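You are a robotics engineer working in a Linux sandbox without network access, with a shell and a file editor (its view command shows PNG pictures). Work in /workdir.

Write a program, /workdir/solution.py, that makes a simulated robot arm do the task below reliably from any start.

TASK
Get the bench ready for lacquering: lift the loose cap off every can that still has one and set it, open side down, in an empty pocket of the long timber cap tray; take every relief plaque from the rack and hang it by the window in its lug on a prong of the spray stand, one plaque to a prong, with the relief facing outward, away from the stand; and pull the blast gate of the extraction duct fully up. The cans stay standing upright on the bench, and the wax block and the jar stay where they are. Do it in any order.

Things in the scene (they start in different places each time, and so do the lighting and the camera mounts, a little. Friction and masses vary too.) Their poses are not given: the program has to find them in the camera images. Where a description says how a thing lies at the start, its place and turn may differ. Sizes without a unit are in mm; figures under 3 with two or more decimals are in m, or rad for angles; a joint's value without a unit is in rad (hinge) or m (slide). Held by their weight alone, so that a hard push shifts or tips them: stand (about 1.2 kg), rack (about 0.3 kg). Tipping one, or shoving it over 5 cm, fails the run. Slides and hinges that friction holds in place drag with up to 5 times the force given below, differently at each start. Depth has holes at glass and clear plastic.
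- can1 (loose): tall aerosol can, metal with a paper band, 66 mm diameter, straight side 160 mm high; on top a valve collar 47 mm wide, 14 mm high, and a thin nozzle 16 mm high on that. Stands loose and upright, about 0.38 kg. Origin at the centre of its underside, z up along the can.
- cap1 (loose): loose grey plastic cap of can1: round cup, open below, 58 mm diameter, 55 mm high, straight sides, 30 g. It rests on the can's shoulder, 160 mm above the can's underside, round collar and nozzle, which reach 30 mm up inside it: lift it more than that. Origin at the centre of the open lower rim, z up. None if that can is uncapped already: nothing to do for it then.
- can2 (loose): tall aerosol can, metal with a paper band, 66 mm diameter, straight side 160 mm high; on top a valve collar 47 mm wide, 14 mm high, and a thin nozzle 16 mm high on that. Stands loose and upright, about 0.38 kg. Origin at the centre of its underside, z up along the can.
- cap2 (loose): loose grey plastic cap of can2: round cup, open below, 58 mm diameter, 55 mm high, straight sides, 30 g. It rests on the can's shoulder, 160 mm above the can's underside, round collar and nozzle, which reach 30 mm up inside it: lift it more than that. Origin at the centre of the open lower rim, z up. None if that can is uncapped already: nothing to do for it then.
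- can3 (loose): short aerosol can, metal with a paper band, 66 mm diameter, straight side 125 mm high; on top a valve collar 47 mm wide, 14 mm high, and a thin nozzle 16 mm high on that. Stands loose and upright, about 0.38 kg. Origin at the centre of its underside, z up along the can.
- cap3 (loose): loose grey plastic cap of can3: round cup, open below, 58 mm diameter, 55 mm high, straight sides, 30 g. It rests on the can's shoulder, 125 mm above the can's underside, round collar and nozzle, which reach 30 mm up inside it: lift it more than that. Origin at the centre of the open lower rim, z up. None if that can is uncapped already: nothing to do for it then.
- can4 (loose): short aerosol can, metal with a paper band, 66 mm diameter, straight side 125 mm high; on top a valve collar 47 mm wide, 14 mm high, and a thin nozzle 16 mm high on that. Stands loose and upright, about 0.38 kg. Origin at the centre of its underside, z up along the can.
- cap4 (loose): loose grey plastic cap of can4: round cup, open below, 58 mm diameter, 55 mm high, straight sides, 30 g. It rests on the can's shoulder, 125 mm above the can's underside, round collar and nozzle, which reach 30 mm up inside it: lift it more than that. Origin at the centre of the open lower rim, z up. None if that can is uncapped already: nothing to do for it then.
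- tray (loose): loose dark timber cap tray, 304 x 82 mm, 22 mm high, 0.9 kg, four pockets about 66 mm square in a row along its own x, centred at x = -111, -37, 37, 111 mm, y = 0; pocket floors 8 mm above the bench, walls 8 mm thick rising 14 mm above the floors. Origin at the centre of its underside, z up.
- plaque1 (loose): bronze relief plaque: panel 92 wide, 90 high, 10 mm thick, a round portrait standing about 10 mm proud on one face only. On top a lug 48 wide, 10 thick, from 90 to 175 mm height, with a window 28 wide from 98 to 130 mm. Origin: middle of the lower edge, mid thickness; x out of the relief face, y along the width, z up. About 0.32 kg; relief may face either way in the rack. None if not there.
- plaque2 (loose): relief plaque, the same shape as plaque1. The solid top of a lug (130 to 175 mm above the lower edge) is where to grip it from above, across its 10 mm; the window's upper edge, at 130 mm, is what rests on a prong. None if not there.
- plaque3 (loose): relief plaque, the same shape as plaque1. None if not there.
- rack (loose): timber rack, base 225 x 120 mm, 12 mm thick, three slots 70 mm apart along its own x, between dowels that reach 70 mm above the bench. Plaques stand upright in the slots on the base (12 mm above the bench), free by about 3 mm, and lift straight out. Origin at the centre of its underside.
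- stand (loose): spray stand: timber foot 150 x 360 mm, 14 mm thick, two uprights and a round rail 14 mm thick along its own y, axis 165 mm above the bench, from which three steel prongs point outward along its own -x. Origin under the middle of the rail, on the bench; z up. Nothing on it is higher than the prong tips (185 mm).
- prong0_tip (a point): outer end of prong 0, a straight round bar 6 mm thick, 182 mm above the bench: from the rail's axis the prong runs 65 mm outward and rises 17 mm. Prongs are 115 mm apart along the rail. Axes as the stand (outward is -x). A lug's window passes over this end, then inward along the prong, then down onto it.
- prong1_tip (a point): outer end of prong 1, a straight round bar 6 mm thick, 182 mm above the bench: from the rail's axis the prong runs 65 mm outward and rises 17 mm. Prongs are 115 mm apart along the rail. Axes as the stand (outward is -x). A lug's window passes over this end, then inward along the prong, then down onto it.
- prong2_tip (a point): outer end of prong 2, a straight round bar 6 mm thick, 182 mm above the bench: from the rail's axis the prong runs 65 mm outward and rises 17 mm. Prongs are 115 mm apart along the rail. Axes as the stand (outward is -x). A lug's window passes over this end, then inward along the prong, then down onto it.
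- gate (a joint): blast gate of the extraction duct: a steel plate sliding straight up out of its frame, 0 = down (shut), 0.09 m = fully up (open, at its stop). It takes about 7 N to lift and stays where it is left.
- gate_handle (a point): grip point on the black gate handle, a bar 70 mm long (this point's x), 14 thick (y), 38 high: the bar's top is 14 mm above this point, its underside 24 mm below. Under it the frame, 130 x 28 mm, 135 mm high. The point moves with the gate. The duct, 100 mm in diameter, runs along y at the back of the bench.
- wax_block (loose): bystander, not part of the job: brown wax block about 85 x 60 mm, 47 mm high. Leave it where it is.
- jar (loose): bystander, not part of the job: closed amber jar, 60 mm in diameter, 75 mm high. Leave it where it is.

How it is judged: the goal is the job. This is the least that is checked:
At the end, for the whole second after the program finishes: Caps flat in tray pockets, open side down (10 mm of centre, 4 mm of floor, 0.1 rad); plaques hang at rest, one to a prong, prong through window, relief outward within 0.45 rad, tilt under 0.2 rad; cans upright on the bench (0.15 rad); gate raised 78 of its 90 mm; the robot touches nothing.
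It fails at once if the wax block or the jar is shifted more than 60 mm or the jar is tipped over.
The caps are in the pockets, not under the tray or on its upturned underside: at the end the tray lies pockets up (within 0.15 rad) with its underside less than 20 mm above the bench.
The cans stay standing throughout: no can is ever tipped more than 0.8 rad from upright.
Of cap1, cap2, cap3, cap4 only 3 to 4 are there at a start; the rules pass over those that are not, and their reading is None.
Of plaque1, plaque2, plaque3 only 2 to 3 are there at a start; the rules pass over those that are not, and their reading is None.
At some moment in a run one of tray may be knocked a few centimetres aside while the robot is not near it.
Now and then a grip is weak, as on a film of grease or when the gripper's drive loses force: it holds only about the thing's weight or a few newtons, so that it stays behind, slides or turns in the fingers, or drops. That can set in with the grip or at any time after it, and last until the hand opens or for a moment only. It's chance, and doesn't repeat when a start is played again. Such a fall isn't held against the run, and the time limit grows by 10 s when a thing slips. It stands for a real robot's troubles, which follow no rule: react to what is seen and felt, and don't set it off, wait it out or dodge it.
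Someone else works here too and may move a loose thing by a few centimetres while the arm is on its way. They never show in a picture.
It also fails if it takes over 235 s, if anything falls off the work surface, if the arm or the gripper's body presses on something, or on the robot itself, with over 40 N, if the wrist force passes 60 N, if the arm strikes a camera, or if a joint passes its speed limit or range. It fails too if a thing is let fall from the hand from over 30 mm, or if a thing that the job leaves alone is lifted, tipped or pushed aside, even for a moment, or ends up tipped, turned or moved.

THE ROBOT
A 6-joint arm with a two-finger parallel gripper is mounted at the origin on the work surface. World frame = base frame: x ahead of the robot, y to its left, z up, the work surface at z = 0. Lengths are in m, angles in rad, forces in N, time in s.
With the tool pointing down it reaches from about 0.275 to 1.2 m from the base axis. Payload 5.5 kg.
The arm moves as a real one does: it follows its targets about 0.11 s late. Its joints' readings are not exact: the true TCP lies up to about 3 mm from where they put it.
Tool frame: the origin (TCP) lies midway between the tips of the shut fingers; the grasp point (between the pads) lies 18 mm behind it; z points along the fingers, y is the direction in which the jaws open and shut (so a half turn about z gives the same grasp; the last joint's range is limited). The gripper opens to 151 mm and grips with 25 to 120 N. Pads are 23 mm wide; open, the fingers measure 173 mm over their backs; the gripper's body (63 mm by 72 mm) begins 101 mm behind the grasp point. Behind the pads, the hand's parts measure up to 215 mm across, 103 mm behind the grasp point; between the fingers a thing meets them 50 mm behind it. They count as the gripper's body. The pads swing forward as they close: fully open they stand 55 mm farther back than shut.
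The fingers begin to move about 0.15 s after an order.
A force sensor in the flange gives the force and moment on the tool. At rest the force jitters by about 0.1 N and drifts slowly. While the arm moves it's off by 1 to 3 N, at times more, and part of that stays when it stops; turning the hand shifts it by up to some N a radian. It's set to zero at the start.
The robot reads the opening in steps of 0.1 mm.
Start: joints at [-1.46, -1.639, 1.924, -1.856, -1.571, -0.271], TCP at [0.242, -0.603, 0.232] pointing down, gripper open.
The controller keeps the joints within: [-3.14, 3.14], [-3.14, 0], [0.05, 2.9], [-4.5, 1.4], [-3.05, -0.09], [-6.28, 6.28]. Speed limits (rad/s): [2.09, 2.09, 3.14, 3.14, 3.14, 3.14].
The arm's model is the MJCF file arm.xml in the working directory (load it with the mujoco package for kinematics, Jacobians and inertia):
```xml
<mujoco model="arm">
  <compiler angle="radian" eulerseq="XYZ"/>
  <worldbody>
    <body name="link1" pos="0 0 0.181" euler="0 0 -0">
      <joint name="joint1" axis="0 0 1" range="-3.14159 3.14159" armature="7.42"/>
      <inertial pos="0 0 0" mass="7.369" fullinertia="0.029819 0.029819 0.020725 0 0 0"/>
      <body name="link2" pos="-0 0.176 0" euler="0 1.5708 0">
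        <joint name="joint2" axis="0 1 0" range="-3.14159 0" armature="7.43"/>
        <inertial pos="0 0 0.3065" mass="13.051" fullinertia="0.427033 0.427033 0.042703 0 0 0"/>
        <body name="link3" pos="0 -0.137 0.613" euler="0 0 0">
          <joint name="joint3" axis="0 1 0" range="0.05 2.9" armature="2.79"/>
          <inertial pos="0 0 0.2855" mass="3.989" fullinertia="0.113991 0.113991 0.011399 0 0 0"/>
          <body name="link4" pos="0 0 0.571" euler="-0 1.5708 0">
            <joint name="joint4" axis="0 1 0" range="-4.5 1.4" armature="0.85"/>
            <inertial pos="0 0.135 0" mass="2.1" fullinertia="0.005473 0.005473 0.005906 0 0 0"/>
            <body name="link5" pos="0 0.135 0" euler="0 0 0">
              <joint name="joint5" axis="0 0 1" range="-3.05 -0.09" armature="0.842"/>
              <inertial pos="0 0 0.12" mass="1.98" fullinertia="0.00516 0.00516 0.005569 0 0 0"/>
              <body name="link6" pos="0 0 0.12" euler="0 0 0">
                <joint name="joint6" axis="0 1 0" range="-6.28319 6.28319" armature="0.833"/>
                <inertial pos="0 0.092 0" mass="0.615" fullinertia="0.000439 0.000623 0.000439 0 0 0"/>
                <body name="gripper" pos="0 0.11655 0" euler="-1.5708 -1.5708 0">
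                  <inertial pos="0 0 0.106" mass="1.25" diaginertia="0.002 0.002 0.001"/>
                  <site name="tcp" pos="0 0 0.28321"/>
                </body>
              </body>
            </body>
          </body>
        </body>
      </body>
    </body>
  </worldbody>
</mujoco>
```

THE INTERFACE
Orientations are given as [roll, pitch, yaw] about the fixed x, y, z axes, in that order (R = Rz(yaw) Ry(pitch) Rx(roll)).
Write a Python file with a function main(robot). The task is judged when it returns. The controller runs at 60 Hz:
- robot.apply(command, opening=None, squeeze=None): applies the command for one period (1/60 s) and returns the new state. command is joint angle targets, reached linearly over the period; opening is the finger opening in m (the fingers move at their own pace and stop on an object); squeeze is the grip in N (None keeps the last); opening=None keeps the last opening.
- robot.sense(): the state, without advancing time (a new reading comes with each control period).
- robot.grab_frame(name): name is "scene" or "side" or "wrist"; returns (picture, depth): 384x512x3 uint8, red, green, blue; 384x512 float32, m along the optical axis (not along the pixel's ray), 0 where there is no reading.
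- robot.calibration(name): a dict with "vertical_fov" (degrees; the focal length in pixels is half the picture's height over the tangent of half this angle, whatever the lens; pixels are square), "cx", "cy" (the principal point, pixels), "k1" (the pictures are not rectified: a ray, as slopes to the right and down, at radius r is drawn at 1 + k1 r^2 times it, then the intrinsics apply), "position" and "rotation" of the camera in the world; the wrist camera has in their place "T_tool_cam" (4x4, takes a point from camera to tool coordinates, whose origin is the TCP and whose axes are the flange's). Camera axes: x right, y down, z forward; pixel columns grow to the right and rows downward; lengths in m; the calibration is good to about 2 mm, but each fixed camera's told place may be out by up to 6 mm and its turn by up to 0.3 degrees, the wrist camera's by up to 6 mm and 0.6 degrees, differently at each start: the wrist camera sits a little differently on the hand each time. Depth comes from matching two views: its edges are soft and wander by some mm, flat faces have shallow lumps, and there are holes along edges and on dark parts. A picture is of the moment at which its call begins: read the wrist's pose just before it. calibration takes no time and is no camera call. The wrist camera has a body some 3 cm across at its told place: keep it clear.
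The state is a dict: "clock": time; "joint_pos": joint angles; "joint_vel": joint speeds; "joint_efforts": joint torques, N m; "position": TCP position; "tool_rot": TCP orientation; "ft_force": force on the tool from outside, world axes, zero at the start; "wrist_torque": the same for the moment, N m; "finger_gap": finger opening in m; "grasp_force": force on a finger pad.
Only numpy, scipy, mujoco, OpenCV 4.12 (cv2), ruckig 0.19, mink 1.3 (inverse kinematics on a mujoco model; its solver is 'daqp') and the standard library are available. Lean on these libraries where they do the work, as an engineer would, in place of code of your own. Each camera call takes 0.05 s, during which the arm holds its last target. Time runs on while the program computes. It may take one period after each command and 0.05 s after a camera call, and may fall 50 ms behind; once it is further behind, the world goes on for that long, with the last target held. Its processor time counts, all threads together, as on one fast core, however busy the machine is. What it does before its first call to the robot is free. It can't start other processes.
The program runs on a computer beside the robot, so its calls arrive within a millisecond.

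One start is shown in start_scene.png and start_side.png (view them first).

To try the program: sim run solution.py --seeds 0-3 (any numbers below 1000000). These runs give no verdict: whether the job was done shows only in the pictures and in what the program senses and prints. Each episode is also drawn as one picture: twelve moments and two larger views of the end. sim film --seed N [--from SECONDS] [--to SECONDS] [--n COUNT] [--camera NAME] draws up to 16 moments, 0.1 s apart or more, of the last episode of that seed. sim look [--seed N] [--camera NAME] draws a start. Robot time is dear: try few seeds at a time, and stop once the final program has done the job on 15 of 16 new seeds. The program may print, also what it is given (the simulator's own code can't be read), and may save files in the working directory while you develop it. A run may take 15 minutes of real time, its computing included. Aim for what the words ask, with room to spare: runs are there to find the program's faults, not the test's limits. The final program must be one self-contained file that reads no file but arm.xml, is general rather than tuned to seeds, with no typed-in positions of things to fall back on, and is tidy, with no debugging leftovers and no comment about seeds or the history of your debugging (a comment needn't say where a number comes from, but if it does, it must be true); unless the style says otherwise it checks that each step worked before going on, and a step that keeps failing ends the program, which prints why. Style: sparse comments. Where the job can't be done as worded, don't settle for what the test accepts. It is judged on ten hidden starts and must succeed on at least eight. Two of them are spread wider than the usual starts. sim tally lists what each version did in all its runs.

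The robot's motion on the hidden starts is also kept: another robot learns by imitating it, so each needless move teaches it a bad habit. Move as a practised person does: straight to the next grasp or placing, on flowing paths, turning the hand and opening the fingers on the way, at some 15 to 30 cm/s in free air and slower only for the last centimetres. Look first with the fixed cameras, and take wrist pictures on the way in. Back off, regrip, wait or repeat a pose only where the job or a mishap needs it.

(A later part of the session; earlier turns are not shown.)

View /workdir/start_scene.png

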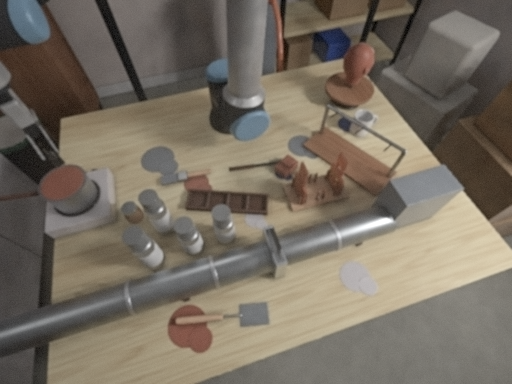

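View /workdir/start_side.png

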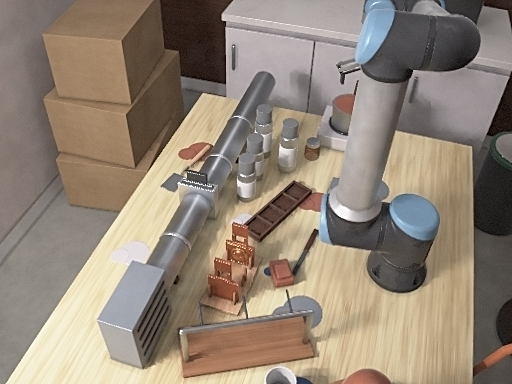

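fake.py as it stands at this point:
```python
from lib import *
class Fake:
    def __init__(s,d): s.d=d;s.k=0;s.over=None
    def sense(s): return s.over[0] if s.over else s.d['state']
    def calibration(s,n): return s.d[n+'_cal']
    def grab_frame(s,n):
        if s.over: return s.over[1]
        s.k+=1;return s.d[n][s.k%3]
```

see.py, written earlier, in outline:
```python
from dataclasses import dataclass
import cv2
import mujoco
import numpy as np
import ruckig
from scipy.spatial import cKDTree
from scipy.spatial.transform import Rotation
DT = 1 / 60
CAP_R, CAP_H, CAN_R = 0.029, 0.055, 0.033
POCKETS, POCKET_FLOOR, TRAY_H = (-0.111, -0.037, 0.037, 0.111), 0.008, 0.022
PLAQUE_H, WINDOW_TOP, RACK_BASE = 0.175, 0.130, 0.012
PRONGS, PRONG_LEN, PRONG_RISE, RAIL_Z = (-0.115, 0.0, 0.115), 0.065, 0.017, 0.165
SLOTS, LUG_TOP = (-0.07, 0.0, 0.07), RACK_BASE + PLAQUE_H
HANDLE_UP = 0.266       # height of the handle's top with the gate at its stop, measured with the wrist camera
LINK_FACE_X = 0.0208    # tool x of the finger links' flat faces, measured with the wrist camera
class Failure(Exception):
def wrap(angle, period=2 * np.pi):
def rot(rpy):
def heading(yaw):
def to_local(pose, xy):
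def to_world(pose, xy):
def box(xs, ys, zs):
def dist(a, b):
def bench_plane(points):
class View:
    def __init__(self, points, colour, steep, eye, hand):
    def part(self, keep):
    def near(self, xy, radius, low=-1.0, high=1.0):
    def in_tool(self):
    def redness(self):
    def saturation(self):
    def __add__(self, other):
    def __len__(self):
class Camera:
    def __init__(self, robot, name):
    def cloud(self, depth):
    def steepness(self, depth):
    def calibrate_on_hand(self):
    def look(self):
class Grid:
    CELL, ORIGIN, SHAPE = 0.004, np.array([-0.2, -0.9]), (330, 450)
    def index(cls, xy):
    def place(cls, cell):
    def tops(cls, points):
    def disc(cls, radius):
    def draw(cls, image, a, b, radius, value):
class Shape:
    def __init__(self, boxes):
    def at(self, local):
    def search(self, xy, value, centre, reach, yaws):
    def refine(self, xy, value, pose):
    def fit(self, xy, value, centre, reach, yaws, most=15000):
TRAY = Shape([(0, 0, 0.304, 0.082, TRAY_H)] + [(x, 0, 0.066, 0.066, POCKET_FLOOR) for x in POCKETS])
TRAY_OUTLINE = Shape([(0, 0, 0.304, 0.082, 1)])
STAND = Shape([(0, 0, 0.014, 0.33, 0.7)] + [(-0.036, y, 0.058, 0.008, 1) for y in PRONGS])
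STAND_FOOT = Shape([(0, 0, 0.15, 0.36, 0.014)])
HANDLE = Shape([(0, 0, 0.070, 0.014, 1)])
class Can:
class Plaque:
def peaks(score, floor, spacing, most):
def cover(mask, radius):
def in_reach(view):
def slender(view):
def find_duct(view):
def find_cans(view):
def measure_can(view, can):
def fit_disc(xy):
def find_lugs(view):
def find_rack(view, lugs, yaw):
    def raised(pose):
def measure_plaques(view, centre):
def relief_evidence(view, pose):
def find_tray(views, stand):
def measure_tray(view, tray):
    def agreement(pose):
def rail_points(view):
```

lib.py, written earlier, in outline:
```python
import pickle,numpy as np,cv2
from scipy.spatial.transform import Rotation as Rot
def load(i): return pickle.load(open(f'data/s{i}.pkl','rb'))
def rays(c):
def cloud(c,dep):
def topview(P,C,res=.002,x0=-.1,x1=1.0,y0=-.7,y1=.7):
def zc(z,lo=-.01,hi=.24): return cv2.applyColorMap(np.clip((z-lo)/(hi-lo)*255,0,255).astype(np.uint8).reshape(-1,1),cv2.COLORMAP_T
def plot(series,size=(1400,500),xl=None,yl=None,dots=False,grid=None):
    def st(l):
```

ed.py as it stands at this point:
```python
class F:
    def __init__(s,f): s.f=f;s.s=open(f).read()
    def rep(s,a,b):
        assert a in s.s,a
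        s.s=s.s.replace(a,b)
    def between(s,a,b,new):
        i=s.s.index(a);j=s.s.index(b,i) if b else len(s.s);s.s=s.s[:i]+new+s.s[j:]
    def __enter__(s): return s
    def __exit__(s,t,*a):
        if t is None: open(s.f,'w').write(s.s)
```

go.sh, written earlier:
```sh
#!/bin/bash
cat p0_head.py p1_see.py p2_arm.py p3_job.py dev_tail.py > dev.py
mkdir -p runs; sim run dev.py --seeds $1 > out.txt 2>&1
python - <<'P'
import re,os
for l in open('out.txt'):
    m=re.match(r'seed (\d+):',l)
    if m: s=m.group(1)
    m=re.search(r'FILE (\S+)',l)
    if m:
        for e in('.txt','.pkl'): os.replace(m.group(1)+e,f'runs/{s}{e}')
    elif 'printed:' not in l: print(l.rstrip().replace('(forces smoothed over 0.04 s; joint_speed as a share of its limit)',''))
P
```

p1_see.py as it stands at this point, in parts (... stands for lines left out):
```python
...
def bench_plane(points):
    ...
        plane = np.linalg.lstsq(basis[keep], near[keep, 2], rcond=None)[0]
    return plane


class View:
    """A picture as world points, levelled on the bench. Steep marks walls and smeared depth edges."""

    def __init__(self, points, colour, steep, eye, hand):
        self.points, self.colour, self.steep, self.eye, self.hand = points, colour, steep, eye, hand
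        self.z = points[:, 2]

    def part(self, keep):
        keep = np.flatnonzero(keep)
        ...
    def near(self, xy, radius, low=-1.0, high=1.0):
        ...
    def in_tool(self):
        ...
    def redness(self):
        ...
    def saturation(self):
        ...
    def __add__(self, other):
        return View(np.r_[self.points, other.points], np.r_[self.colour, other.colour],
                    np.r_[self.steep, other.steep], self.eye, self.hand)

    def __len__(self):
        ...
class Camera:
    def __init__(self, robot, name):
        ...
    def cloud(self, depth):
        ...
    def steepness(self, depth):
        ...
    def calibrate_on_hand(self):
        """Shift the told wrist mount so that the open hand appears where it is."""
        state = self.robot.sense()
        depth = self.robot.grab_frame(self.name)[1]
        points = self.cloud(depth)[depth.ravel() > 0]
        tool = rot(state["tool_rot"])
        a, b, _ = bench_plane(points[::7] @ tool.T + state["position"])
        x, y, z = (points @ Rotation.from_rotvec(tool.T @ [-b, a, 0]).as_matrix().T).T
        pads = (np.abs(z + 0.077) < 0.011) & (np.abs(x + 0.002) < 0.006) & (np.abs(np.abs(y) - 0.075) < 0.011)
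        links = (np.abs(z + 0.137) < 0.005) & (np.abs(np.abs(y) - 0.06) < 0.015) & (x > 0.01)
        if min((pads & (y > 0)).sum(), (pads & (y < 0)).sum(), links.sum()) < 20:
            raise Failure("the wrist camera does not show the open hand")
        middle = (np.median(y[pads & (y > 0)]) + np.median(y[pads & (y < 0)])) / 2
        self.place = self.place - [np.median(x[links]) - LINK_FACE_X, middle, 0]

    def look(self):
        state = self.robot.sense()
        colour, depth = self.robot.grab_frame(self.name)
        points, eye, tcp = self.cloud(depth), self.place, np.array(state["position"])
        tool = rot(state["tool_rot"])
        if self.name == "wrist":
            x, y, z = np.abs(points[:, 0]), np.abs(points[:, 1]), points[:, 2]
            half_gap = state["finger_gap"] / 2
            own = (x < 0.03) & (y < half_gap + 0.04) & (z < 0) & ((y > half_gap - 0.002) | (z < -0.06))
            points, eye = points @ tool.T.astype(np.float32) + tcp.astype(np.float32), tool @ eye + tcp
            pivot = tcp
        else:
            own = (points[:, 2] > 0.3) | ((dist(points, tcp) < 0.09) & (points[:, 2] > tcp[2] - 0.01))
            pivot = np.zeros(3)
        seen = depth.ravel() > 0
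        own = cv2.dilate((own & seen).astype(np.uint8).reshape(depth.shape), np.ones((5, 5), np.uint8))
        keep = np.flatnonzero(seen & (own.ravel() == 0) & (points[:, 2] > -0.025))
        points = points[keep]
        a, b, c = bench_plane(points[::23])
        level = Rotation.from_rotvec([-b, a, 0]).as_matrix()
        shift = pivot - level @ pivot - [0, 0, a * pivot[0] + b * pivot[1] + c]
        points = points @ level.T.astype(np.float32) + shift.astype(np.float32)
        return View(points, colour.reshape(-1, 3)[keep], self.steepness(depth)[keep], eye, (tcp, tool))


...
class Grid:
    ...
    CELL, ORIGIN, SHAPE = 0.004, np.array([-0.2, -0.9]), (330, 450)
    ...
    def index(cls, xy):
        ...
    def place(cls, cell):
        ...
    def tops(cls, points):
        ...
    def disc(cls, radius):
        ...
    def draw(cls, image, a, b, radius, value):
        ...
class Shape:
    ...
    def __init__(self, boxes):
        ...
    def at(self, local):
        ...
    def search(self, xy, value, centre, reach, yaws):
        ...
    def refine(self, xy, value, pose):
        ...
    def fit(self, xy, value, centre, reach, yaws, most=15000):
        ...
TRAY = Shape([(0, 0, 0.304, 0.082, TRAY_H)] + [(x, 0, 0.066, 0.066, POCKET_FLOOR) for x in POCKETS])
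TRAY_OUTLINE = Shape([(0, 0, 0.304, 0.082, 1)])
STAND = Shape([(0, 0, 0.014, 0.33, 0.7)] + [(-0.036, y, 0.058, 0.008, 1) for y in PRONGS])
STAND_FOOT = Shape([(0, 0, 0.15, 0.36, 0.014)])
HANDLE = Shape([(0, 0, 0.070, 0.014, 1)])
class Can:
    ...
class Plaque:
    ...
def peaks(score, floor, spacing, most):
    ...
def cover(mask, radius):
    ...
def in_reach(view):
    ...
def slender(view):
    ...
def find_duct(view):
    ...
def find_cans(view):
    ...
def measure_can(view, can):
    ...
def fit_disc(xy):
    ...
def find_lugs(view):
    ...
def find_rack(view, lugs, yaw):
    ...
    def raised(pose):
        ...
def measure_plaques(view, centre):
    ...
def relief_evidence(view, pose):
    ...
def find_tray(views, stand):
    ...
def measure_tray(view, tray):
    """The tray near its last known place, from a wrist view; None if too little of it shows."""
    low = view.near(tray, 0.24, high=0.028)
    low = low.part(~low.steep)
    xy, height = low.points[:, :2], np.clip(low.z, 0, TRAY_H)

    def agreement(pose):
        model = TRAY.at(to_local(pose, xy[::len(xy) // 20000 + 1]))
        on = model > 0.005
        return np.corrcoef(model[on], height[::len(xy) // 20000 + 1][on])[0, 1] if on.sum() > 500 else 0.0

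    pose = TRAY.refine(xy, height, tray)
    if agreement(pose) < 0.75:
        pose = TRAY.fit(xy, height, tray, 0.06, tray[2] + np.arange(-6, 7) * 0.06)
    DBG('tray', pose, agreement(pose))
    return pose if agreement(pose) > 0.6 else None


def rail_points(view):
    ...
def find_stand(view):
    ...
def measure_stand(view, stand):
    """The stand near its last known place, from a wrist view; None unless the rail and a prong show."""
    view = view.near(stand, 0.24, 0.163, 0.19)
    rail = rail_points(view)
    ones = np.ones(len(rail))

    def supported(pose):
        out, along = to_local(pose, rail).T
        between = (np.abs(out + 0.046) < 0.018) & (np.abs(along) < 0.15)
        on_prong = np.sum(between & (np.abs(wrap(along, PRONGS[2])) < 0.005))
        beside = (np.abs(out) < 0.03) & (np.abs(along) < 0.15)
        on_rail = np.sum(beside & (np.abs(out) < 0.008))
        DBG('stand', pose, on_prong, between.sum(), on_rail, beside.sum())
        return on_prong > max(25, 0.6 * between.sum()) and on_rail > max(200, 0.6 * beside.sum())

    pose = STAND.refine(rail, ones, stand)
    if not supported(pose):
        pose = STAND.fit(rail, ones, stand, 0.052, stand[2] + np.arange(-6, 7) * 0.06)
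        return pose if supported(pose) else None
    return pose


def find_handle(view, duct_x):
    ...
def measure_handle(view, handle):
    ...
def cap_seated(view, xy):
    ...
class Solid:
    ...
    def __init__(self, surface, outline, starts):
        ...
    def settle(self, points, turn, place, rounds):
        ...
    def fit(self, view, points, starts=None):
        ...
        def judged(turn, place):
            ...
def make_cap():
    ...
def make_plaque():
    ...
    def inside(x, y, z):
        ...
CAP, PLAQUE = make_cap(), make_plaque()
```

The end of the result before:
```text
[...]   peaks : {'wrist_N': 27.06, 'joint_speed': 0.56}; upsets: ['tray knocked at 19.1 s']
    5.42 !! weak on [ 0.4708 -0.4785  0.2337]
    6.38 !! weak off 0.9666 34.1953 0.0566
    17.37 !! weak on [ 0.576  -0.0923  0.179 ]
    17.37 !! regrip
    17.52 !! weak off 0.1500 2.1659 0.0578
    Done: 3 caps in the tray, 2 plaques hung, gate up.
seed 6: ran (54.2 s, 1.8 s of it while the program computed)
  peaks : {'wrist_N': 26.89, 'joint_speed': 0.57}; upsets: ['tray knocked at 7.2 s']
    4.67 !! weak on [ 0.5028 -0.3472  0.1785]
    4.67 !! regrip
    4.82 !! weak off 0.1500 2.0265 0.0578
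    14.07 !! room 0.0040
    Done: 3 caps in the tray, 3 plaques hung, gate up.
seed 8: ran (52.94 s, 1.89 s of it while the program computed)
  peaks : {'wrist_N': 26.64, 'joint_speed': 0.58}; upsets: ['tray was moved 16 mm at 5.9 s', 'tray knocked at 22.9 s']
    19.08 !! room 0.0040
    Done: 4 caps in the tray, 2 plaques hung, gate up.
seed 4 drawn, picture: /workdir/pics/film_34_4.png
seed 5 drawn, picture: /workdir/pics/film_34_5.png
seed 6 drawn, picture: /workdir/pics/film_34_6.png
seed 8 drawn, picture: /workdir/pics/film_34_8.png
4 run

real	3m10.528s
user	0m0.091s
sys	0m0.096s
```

```bash
cd /workdir; time ./go.sh 20-27 "INJECT={30:(0.8,2.3)}
Job.do_plaques=Job.do_gate=lambda s:None
_dc=Job.do_caps
def _d(s):
    c=sorted([c for c in s.bench.cans if c.capped],key=lambda c:c.xy[1])
    _u=Job.take_cap
    Job.take_cap=lambda s,c:(_u(s,c) if len(s.bench.filled)<2 else (_ for _ in ()).throw(Failure('TEST OK')))
    _dc(s)
Job.do_caps=_d" | grep -v "weak o"
```

```text
seed 20: ran (20.68 s, 4.18 s of it while the program computed)
  peaks : {'wrist_N': 6.28, 'joint_speed': 0.21}; upsets: ['tray was moved 26 mm at 7.5 s']
    13.86 !! INJECT at 16.0572
    16.68 !! slipped [ 0.5376 -0.1643  0.0892]
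    19.04 !! found 0.8473 [ 0.0245 -0.0074  0.9997] [ 0.5065  0.8622 -0.0061] [ 0.5388 -0.1657  0.0626]
    Stopped: TEST OK
seed 21: ran (20.76 s, 3.54 s of it while the program computed)
  peaks : {'wrist_N': 6.41, 'joint_speed': 0.29}
    13.17 !! INJECT at 14.0152
    14.64 !! slipped [ 0.5059 -0.1697  0.2583]
    16.27 !! spot [0.6242 0.5421] 294
                     ~~~~~~~~~~~~~~~~^^^^^
      File "/workdir/dev.py", line 1366, in find_fallen
        bench.update_tray(view) if solid is CAP else bench.update_stand(view)
        ~~~~~~~~~~~~~~~~~^^^^^^
      File "/workdir/dev.py", line 999, in update_tray
        seen = measure_tray(view, self.tray)
      File "/workdir/dev.py", line 439, in measure_tray
        if agreement(pose) < 0.75:
           ~~~~~~~~~^^^^^^
      File "/workdir/dev.py", line 434, in agreement
        model = TRAY.at(to_local(pose, xy[::len(xy) // 20000 + 1]))
      File "/workdir/dev.py", line 217, in at
        cells = ((local + self.half) / 0.0005).astype(np.float32).reshape(-1, local.shape[-2], 2)
    ValueError: cannot reshape array of size 0 into shape (0,2)
seed 22: ran (19.47 s, 4.27 s of it while the program computed)
  peaks : {'wrist_N': 4.22, 'joint_speed': 0.34}
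    13.65 !! INJECT at 15.0570
    15.45 !! hold unseen
    15.68 !! slipped [ 0.4223 -0.1009  0.1131]
    17.92 !! found 0.8729 [0.0066 0.0004 1.    ] [-0.1597 -0.9872  0.0014] [ 0.4225 -0.1022  0.0626]
    Stopped: TEST OK
seed 23: ran (26.62 s, 5.45 s of it while the program computed)
  peaks : {'wrist_N': 4.93, 'joint_speed': 0.56}; upsets: ['tray was moved 27 mm at 6.9 s']
    5.48 !! INJECT at 6.8562
    7.60 !! slipped [ 0.4279 -0.2908  0.124 ]
    9.88 !! spot [ 0.5379 -0.1635] 1610
    11.16 !! spot [ 0.5521 -0.0598] 784
    12.14 !! found 0.4400 [0.0233 0.0064 0.9997] [ 0.9301 -0.3669 -0.0194] [ 0.5491 -0.0697  0.0557]
    12.14 !! spot [ 0.5489 -0.0691] 1597
    13.93 !! found 0.4840 [-0.0676  0.0196  0.9975] [ 0.9967 -0.0447  0.0684] [ 0.5453 -0.0676  0.0556]
    13.93 !! spot [ 0.5468 -0.0681] 1627
    15.71 !! found 0.4874 [-0.0478  0.0148  0.9987] [0.8293 0.558  0.0314] [ 0.5485 -0.0676  0.0557]
    15.71 !! spot [ 0.5491 -0.0679] 1614
    17.52 !! found 0.4858 [-0.0706  0.0073  0.9975] [-0.9273  0.368  -0.0684] [ 0.5447 -0.0669  0.0558]
    17.52 !! spot [ 0.5466 -0.0671] 1694
    19.37 !! found 0.4095 [-0.3805  0.058   0.923 ] [-0.9053  0.1806 -0.3845] [ 0.5385 -0.0656  0.0531]
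    19.37 !! spot [ 0.5488 -0.0678] 1594
    21.22 !! found 0.4806 [0.0001 0.0102 0.9999] [ 0.7626  0.6468 -0.0066] [ 0.5473 -0.0677  0.056 ]
    21.22 !! spot [ 0.5469 -0.0679] 1602
    23.13 !! found 0.5260 [-0.0249  0.0266  0.9993] [-0.8615 -0.5076 -0.008 ] [ 0.5482 -0.0673  0.0557]
    23.13 !! spot [ 0.5489 -0.0679] 1623
    24.98 !! found 0.4328 [-0.0983  0.0092  0.9951] [-0.992  -0.0811 -0.0972] [ 0.5446 -0.0678  0.0557]
    24.98 !! spot [ 0.5465 -0.0678] 1629
    Stopped: cannot find the thing that was dropped
seed 24: ran (5.24 s, 3.19 s of it while the program computed)
  peaks : {'wrist_N': 0.05, 'joint_speed': 0.0}
    Stopped: the wrist camera does not show the open hand
seed 25: ran (12.77 s, 0.67 s of it while the program computed)
  peaks : {'wrist_N': 4.13, 'joint_speed': 0.53}
    3.24 !! INJECT at 4.2158
    4.84 !! slipped [ 0.4422 -0.2638  0.18  ]
    7.10 !! spot [0.1965 0.1727] 389
    9.72 !! spot [0.2646 0.5241] 336
                     ~~~~~~~~~~~~~~~~^^^^^
      File "/workdir/dev.py", line 1366, in find_fallen
        bench.update_tray(view) if solid is CAP else bench.update_stand(view)
        ~~~~~~~~~~~~~~~~~^^^^^^
      File "/workdir/dev.py", line 999, in update_tray
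        seen = measure_tray(view, self.tray)
      File "/workdir/dev.py", line 439, in measure_tray
        if agreement(pose) < 0.75:
           ~~~~~~~~~^^^^^^
      File "/workdir/dev.py", line 434, in agreement
        model = TRAY.at(to_local(pose, xy[::len(xy) // 20000 + 1]))
      File "/workdir/dev.py", line 217, in at
        cells = ((local + self.half) / 0.0005).astype(np.float32).reshape(-1, local.shape[-2], 2)
    ValueError: cannot reshape array of size 0 into shape (0,2)
seed 26: ran (13.11 s, 0.97 s of it while the program computed)
  peaks : {'wrist_N': 4.54, 'joint_speed': 0.47}
    3.71 !! INJECT at 4.7972
    5.42 !! slipped [ 0.3436 -0.3681  0.1606]
    7.58 !! spot [ 0.5149 -0.1544] 3261
    9.22 !! spot [0.1518 0.2175] 459
                     ~~~~~~~~~~~~~~~~^^^^^
      File "/workdir/dev.py", line 1366, in find_fallen
        bench.update_tray(view) if solid is CAP else bench.update_stand(view)
        ~~~~~~~~~~~~~~~~~^^^^^^
      File "/workdir/dev.py", line 999, in update_tray
        seen = measure_tray(view, self.tray)
      File "/workdir/dev.py", line 439, in measure_tray
        if agreement(pose) < 0.75:
           ~~~~~~~~~^^^^^^
      File "/workdir/dev.py", line 434, in agreement
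        model = TRAY.at(to_local(pose, xy[::len(xy) // 20000 + 1]))
      File "/workdir/dev.py", line 217, in at
        cells = ((local + self.half) / 0.0005).astype(np.float32).reshape(-1, local.shape[-2], 2)
    ValueError: cannot reshape array of size 0 into shape (0,2)
seed 27: ran (28.67 s, 1.65 s of it while the program computed)
  peaks : {'wrist_N': 6.61, 'joint_speed': 0.55}; upsets: ['tray was moved 32 mm at 4.9 s']
    10.93 !! INJECT at 12.6255
    13.10 !! hold unseen
    13.13 !! room -0.0040
    13.25 !! slipped [ 0.4577 -0.2069  0.1167]
    15.43 !! spot [ 0.5563 -0.244 ] 398
    16.42 !! found -0.0645 [-0.037  -0.0192  0.9991] [-0.5548  0.832  -0.0045] [ 0.5716 -0.2682  0.2147]
    16.42 !! spot [ 0.5656 -0.2637] 317
    18.09 !! found -0.1083 [-0.0588 -0.025   0.998 ] [-0.9077 -0.4147 -0.0639] [ 0.5652 -0.2616  0.2149]
    18.09 !! spot [ 0.5642 -0.2622] 303
    19.83 !! spot [ 0.4152 -0.2873] 357
    20.97 !! spot [ 0.5585 -0.2576] 1588
    22.20 !! spot [0.6256 0.5615] 1187
    25.97 !! spot [0.6251 0.561 ] 1190
                     ~~~~~~~~~~~~~~~~^^^^^
      File "/workdir/dev.py", line 1366, in find_fallen
        bench.update_tray(view) if solid is CAP else bench.update_stand(view)
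        ~~~~~~~~~~~~~~~~~^^^^^^
      File "/workdir/dev.py", line 999, in update_tray
        seen = measure_tray(view, self.tray)
      File "/workdir/dev.py", line 439, in measure_tray
        if agreement(pose) < 0.75:
           ~~~~~~~~~^^^^^^
      File "/workdir/dev.py", line 434, in agreement
        model = TRAY.at(to_local(pose, xy[::len(xy) // 20000 + 1]))
      File "/workdir/dev.py", line 217, in at
        cells = ((local + self.half) / 0.0005).astype(np.float32).reshape(-1, local.shape[-2], 2)
    ValueError: cannot reshape array of size 0 into shape (0,2)
seed 20 drawn, picture: /workdir/pics/film_42_20.png
seed 21 drawn, picture: /workdir/pics/film_42_21.png
seed 22 drawn, picture: /workdir/pics/film_42_22.png
seed 23 drawn, picture: /workdir/pics/film_42_23.png
seed 25 drawn, picture: /workdir/pics/film_42_25.png
seed 26 drawn, picture: /workdir/pics/film_42_26.png
seed 27 drawn, picture: /workdir/pics/film_42_27.png
8 run

real	4m32.268s
user	0m0.096s
sys	0m0.226s
```

```bash
cd /workdir; wc -l p?_*.py; cat > t7.py <<'E'
from fake import *
from see import *
S=[];S2=[]
for n in (24,20):
    d=run(n);r=Fake(d);w=Camera(r,'wrist')
    s,(im,dep)=[f[1:] for f in d['fr'] if f[0]=='wrist'][0];P=w.cloud(dep)[dep.ravel()>0];P=P[P[:,2]<-.04]*1e3
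    S.append((P[:,1],P[:,2]));Q=P[abs(P[:,1])>50];S2.append((Q[:,0],Q[:,2]))
    if n==24: i0=np.hstack([im[...,::-1],zc(dep,0,.5)])
cv2.imwrite('pics/a.png',np.vstack([np.hstack([plot(S,(1300,700),(-120,120),(-170,-40),True),plot(S2,(500,700),(-40,50),(-170,-40),True)]),np.pad(i0,((0,0),(0,776),(0,0)))]))
ims=[]
for n,t in((21,16),(23,9.5),(23,11.9),(25,6.8),(26,7.2),(27,15.1)):
    d=run(n);fs=[f for f in d['fr'] if f[1]['clock']>t-.3][:2];ims+=[f[2][0][...,::-1] for f in fs]
cv2.imwrite('pics/b.png',np.vstack([np.hstack(ims[k:k+4]) for k in (0,4,8)]))
E
python t7.py
```

View /workdir/pics/a.png

View /workdir/pics/b.png

```text
   57 p0_head.py
  529 p1_see.py
  306 p2_arm.py
  634 p3_job.py
 1526 total
```

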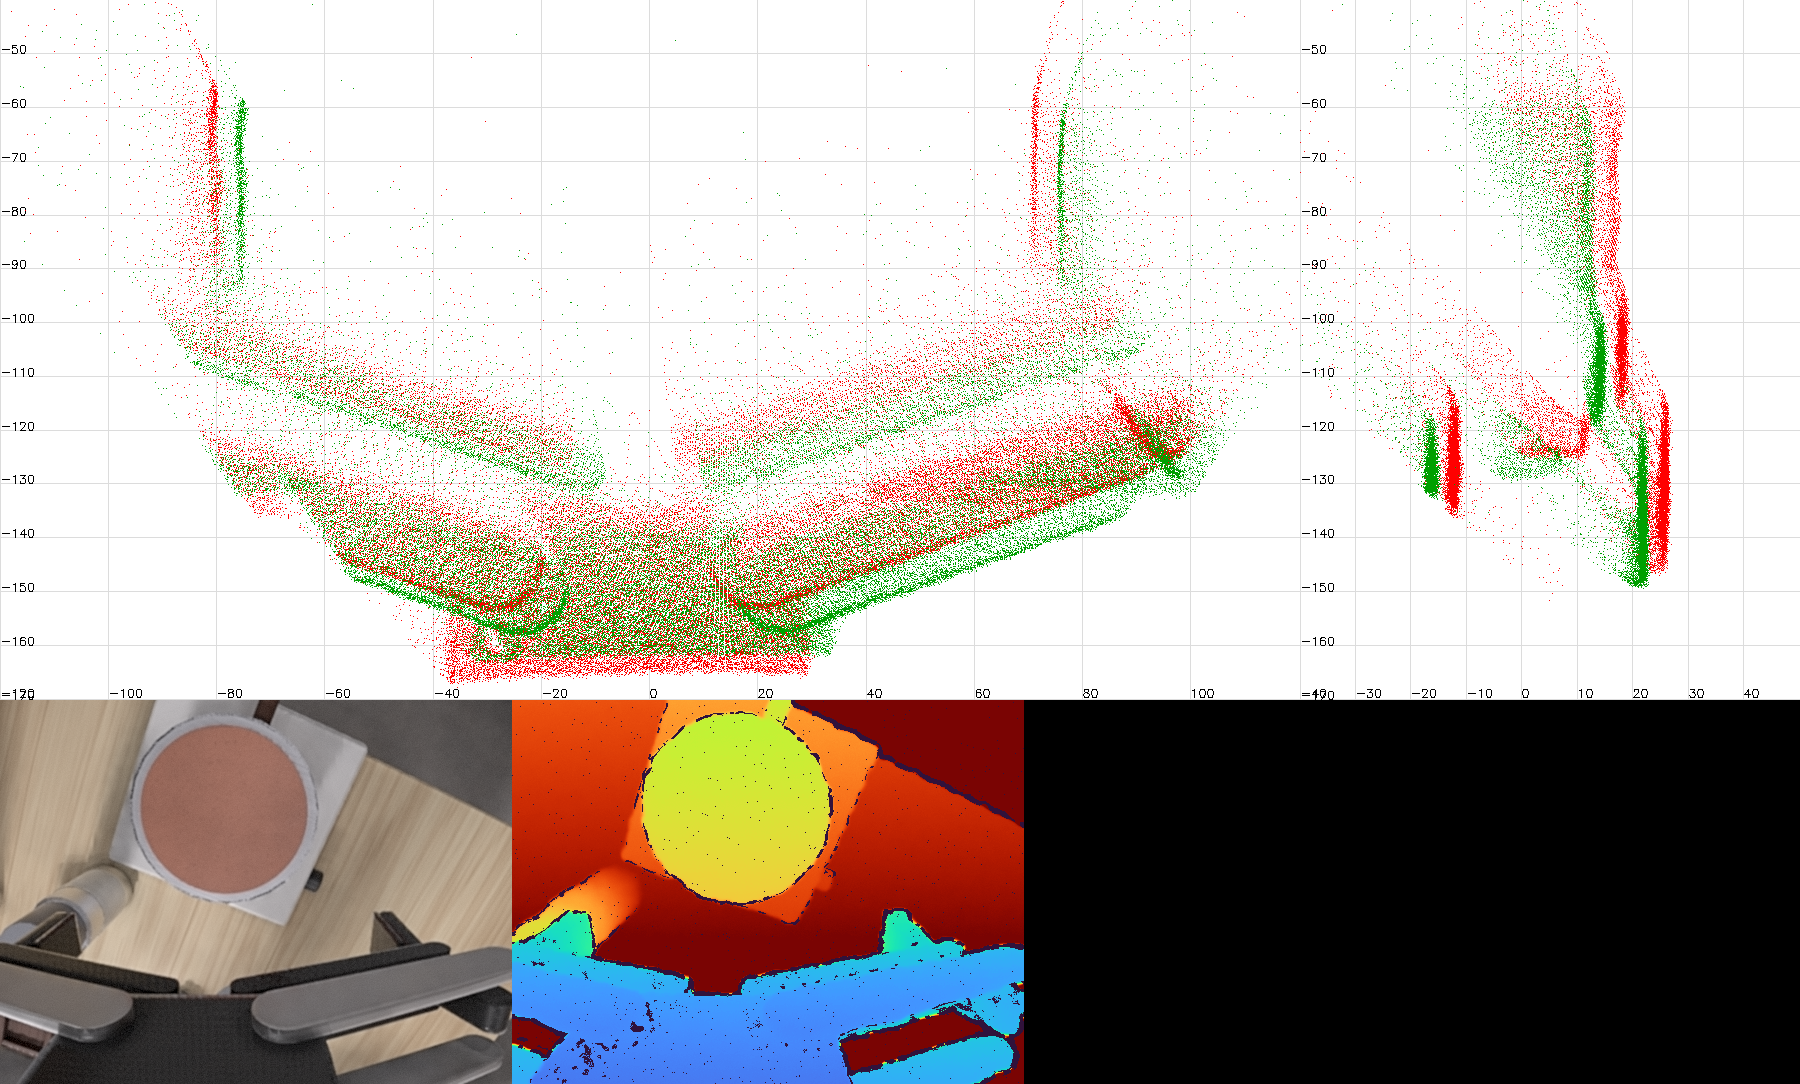

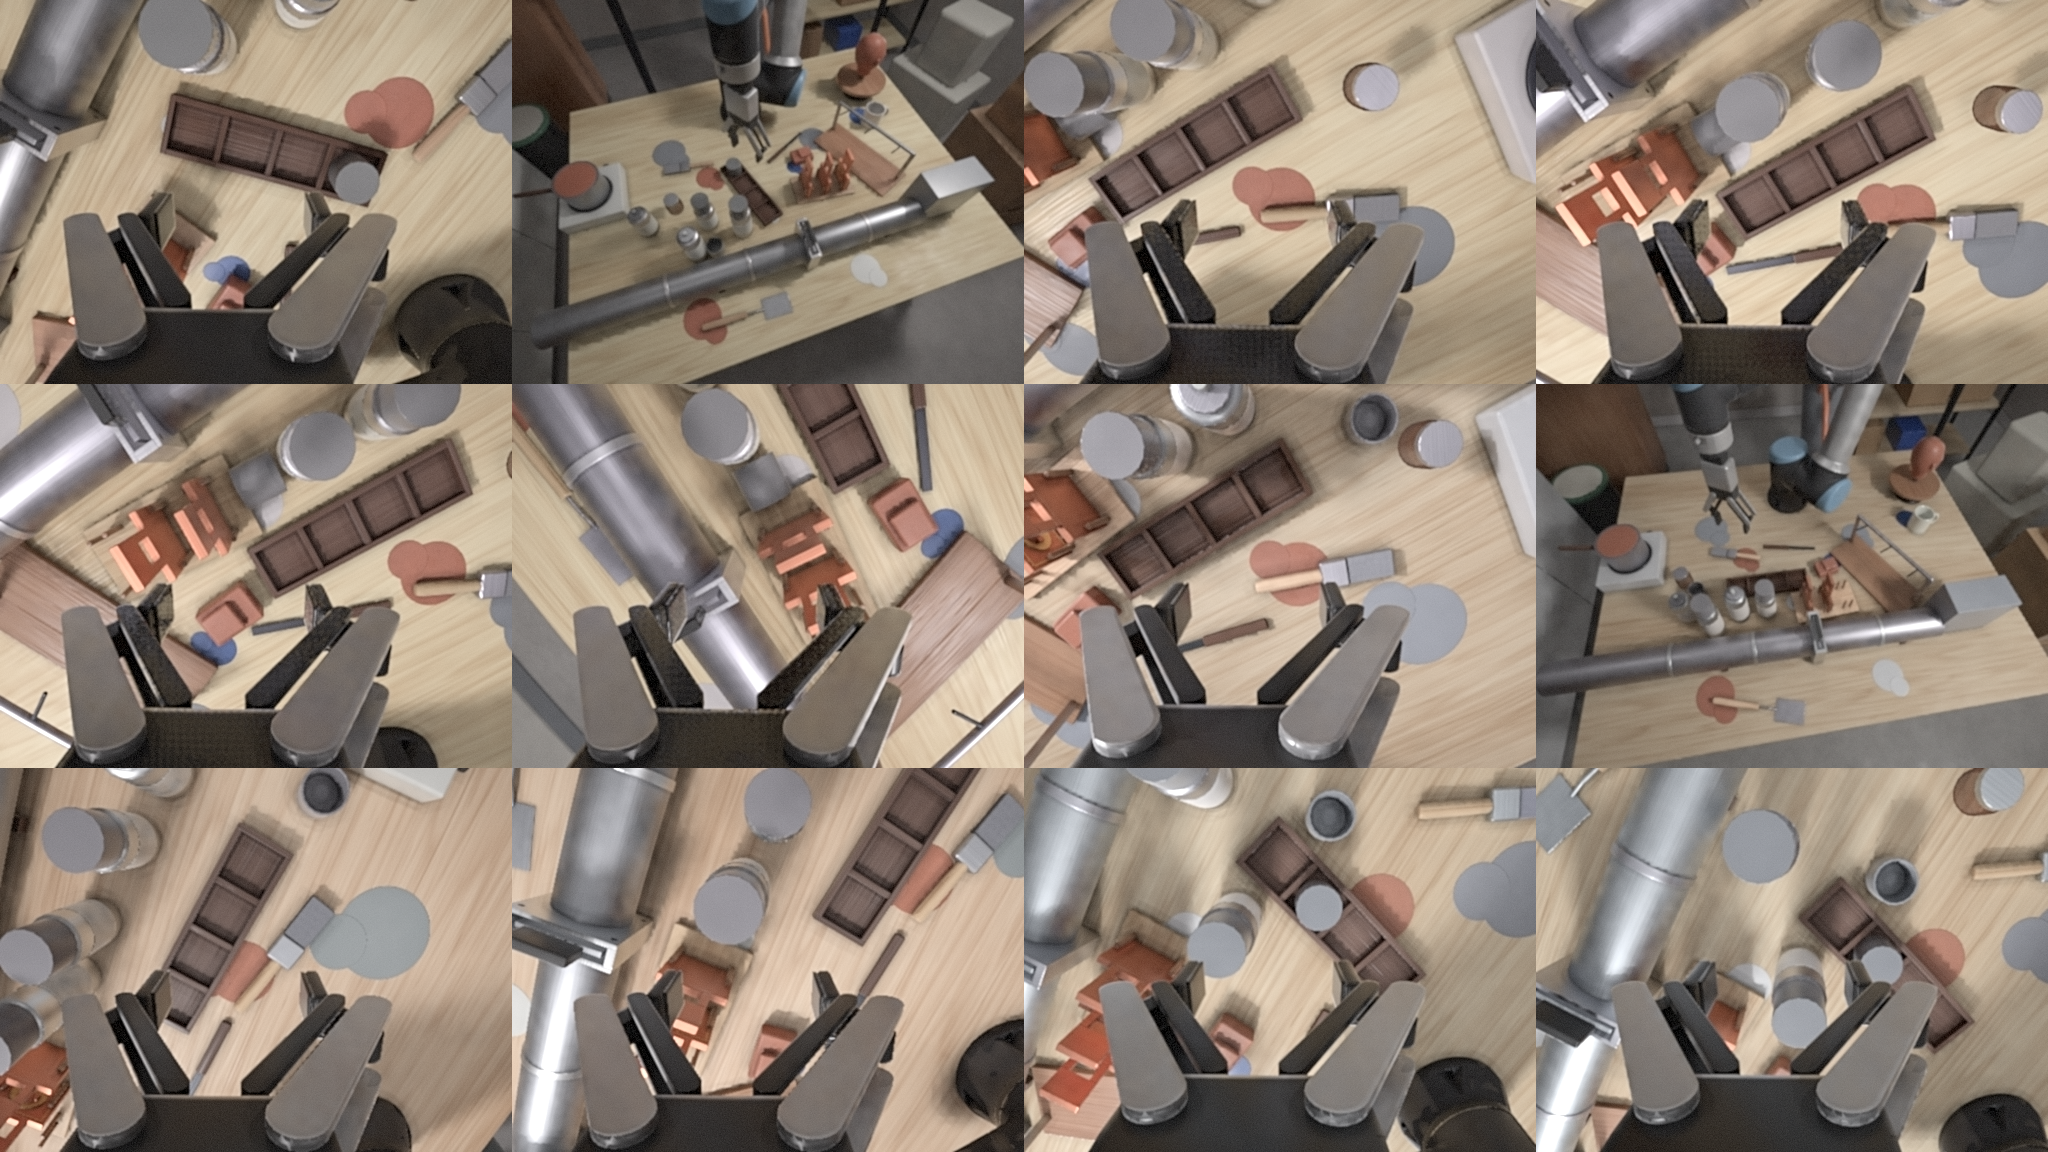

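```bash
cd /workdir; cat > replay.py <<'E'
from lib import *
class End(Exception): pass
class Replay:
    """frames are served in order; the state is that of the next frame or the log"""
    def __init__(s,n): s.d=run(n);s.i=-1;s.k=0;s.st=s.d['fr'][0][1]
    def calibration(s,n): return s.d[n+'_cal']
    def sense(s): return s.d['fr'][min(s.k,len(s.d['fr'])-1)][1]
    def grab_frame(s,n):
        if s.k>=len(s.d['fr']): raise End
        f=s.d['fr'][s.k];assert f[0]==n,(n,f[0],f[1]['clock']);s.k+=1
        s.i=int(np.searchsorted(s.d['log'][:,0],f[1]['clock']+1e-4))-1;return f[2]
    def apply(s,q,o=None,sq=None):
        s.i+=1
        if s.i>=len(s.d['log']): raise End
        L=s.d['log'][s.i];return dict(clock=L[0],position=L[1:4],tool_rot=L[4:7],ft_force=L[7:10],finger_gap=L[10],grasp_force=L[11])
E
python - <<'E'
from ed import F
with F('p1_see.py') as f:
    f.between('        pads = (np.abs(z + 0.077)','    def look','''        links = (np.abs(z + 0.135) < 0.008) & (np.abs(np.abs(y) - 0.06) < 0.02) & (x > 0.008)
        ahead = np.median(x[links]) - LINK_FACE_X if links.any() else 0
        pads = (np.abs(z + 0.077) < 0.013) & (np.abs(x - ahead) < 0.006) & (np.abs(np.abs(y) - 0.075) < 0.015)
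        if min((pads & (y > 0)).sum(), (pads & (y < 0)).sum(), links.sum()) < 20:
            raise Failure("the wrist camera does not show the open hand")
        middle = (np.median(y[pads & (y > 0)]) + np.median(y[pads & (y < 0)])) / 2
        self.place = self.place - [ahead, middle, 0]
        DBG('cal', ahead, middle, (pads & (y > 0)).sum(), (pads & (y < 0)).sum())

''')
    f.between('    def __init__(self, points, colour','    def near','''    def __init__(self, points, colour, steep, pixel, eye, hand):
        self.points, self.colour, self.steep, self.pixel = points, colour, steep, pixel
        self.z, self.eye, self.hand = points[:, 2], eye, hand

    def part(self, keep):
        keep = np.flatnonzero(keep)
        return View(self.points[keep], self.colour[keep], self.steep[keep], self.pixel[keep], self.eye, self.hand)

    def image(self, values):
        image = np.zeros(384 * 512, np.float32)
        image[self.pixel] = values
        return image.reshape(384, 512)

''')
    f.rep('''np.r_[self.steep, other.steep], self.eye''','''np.r_[self.steep, other.steep], np.r_[self.pixel, other.pixel], self.eye''')
    f.rep('self.steepness(depth)[keep], eye','self.steepness(depth)[keep], keep, eye')
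    f.rep('''    xy, height = low.points[:, :2], np.clip(low.z, 0, TRAY_H)
''','''    xy, height = low.points[:, :2], np.clip(low.z, 0, TRAY_H)
    if len(low) < 2000:
        return None
''')
    f.rep('''    ones = np.ones(len(rail))
''','''    ones = np.ones(len(rail))
    if len(rail) < 200:
        return None
''')
E
mk(){ (cat p0_head.py p1_see.py p2_arm.py p3_job.py; echo "VERB=[0]
np.set_printoptions(precision=4,suppress=True,linewidth=250,legacy='1.25')
def DBG(*a):
    if VERB[0]: print(*a)") > see.py; }; declare -f mk > mk.sh; echo mk >> mk.sh; mk
cat > t8.py <<'E'
from replay import *
import see,sys
from see import *
def upto(n,name='find_fallen'):
    r=Replay(n);old=getattr(Job,name)
    def stop(s,*a): raise End
    setattr(Job,name,stop);j=Job(r)
    try:
        if r.d['log'][:,16].max()>30 and not (r.d['log'][r.d['log'][:,11]>5,16]==30).any(): j.do_plaques()
        else: j.do_caps();j.do_plaques()
    except End: pass
    setattr(Job,name,old);return r,j
def views(r,j):
    while r.k<len(r.d['fr']):
        n=r.d['fr'][r.k][0];yield n,r.d['fr'][r.k][1]['clock'],getattr(j,n).look()
if __name__=='__main__':
    ims=[]
    for n,k in((25,0),(27,0),(23,2)):
        r,j=upto(n);v=[x for x in views(r,j) if x[0]=='wrist'][k][2]
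        g=v.part((v.saturation()<.25)&(v.z>.012)&(v.z<.07)&(j.bench.obstacles().grown[3][Grid.index(v.points)]<.03))
        c=biggest_patch(g,10).mean(0);w=v.near(c,.06,high=.09);L=(w.points-[c[0],c[1],0])*1e3
        sl=abs(L[:,1])<6
        ims.append(np.vstack([plot([(L[m,0],L[m,1]) for m in (w.steep&(w.z>.012),~w.steep&(w.z>.012))],(600,600),(-60,60),(-60,60),4),plot([(L[m,0],L[m,2]) for m in (w.steep&sl,~w.steep&sl)],(600,400),(-60,60),(-5,75),4)]))
    cv2.imwrite('pics/a.png',np.hstack(ims))
    see.VERB[0]=1
    for n in (24,20,21): r=Replay(n);r.k=2;Camera(r,'wrist').calibrate_on_hand()
E
OMP_NUM_THREADS=1 python t8.py
```

View /workdir/pics/a.png

```text
Traceback (most recent call last):
  File "/workdir/t8.py", line 26, in <module>
    for n in (24,20,21): r=Replay(n);r.k=2;Camera(r,'wrist').calibrate_on_hand()
                                           ~~~~~~~~~~~~~~~~~~~~~~~~~~~~~~~~~~~^^
  File "/workdir/see.py", line 139, in calibrate_on_hand
    depth = self.robot.grab_frame(self.name)[1]
            ~~~~~~~~~~~~~~~~~~~~~^^^^^^^^^^^
  File "/workdir/replay.py", line 11, in grab_frame
    s.i=int(np.searchsorted(s.d['log'][:,0],f[1]['clock']+1e-4))-1;return f[2]
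                            ~~~~~~~~~~^^^^^
IndexError: too many indices for array: array is 1-dimensional, but 2 were indexed
```

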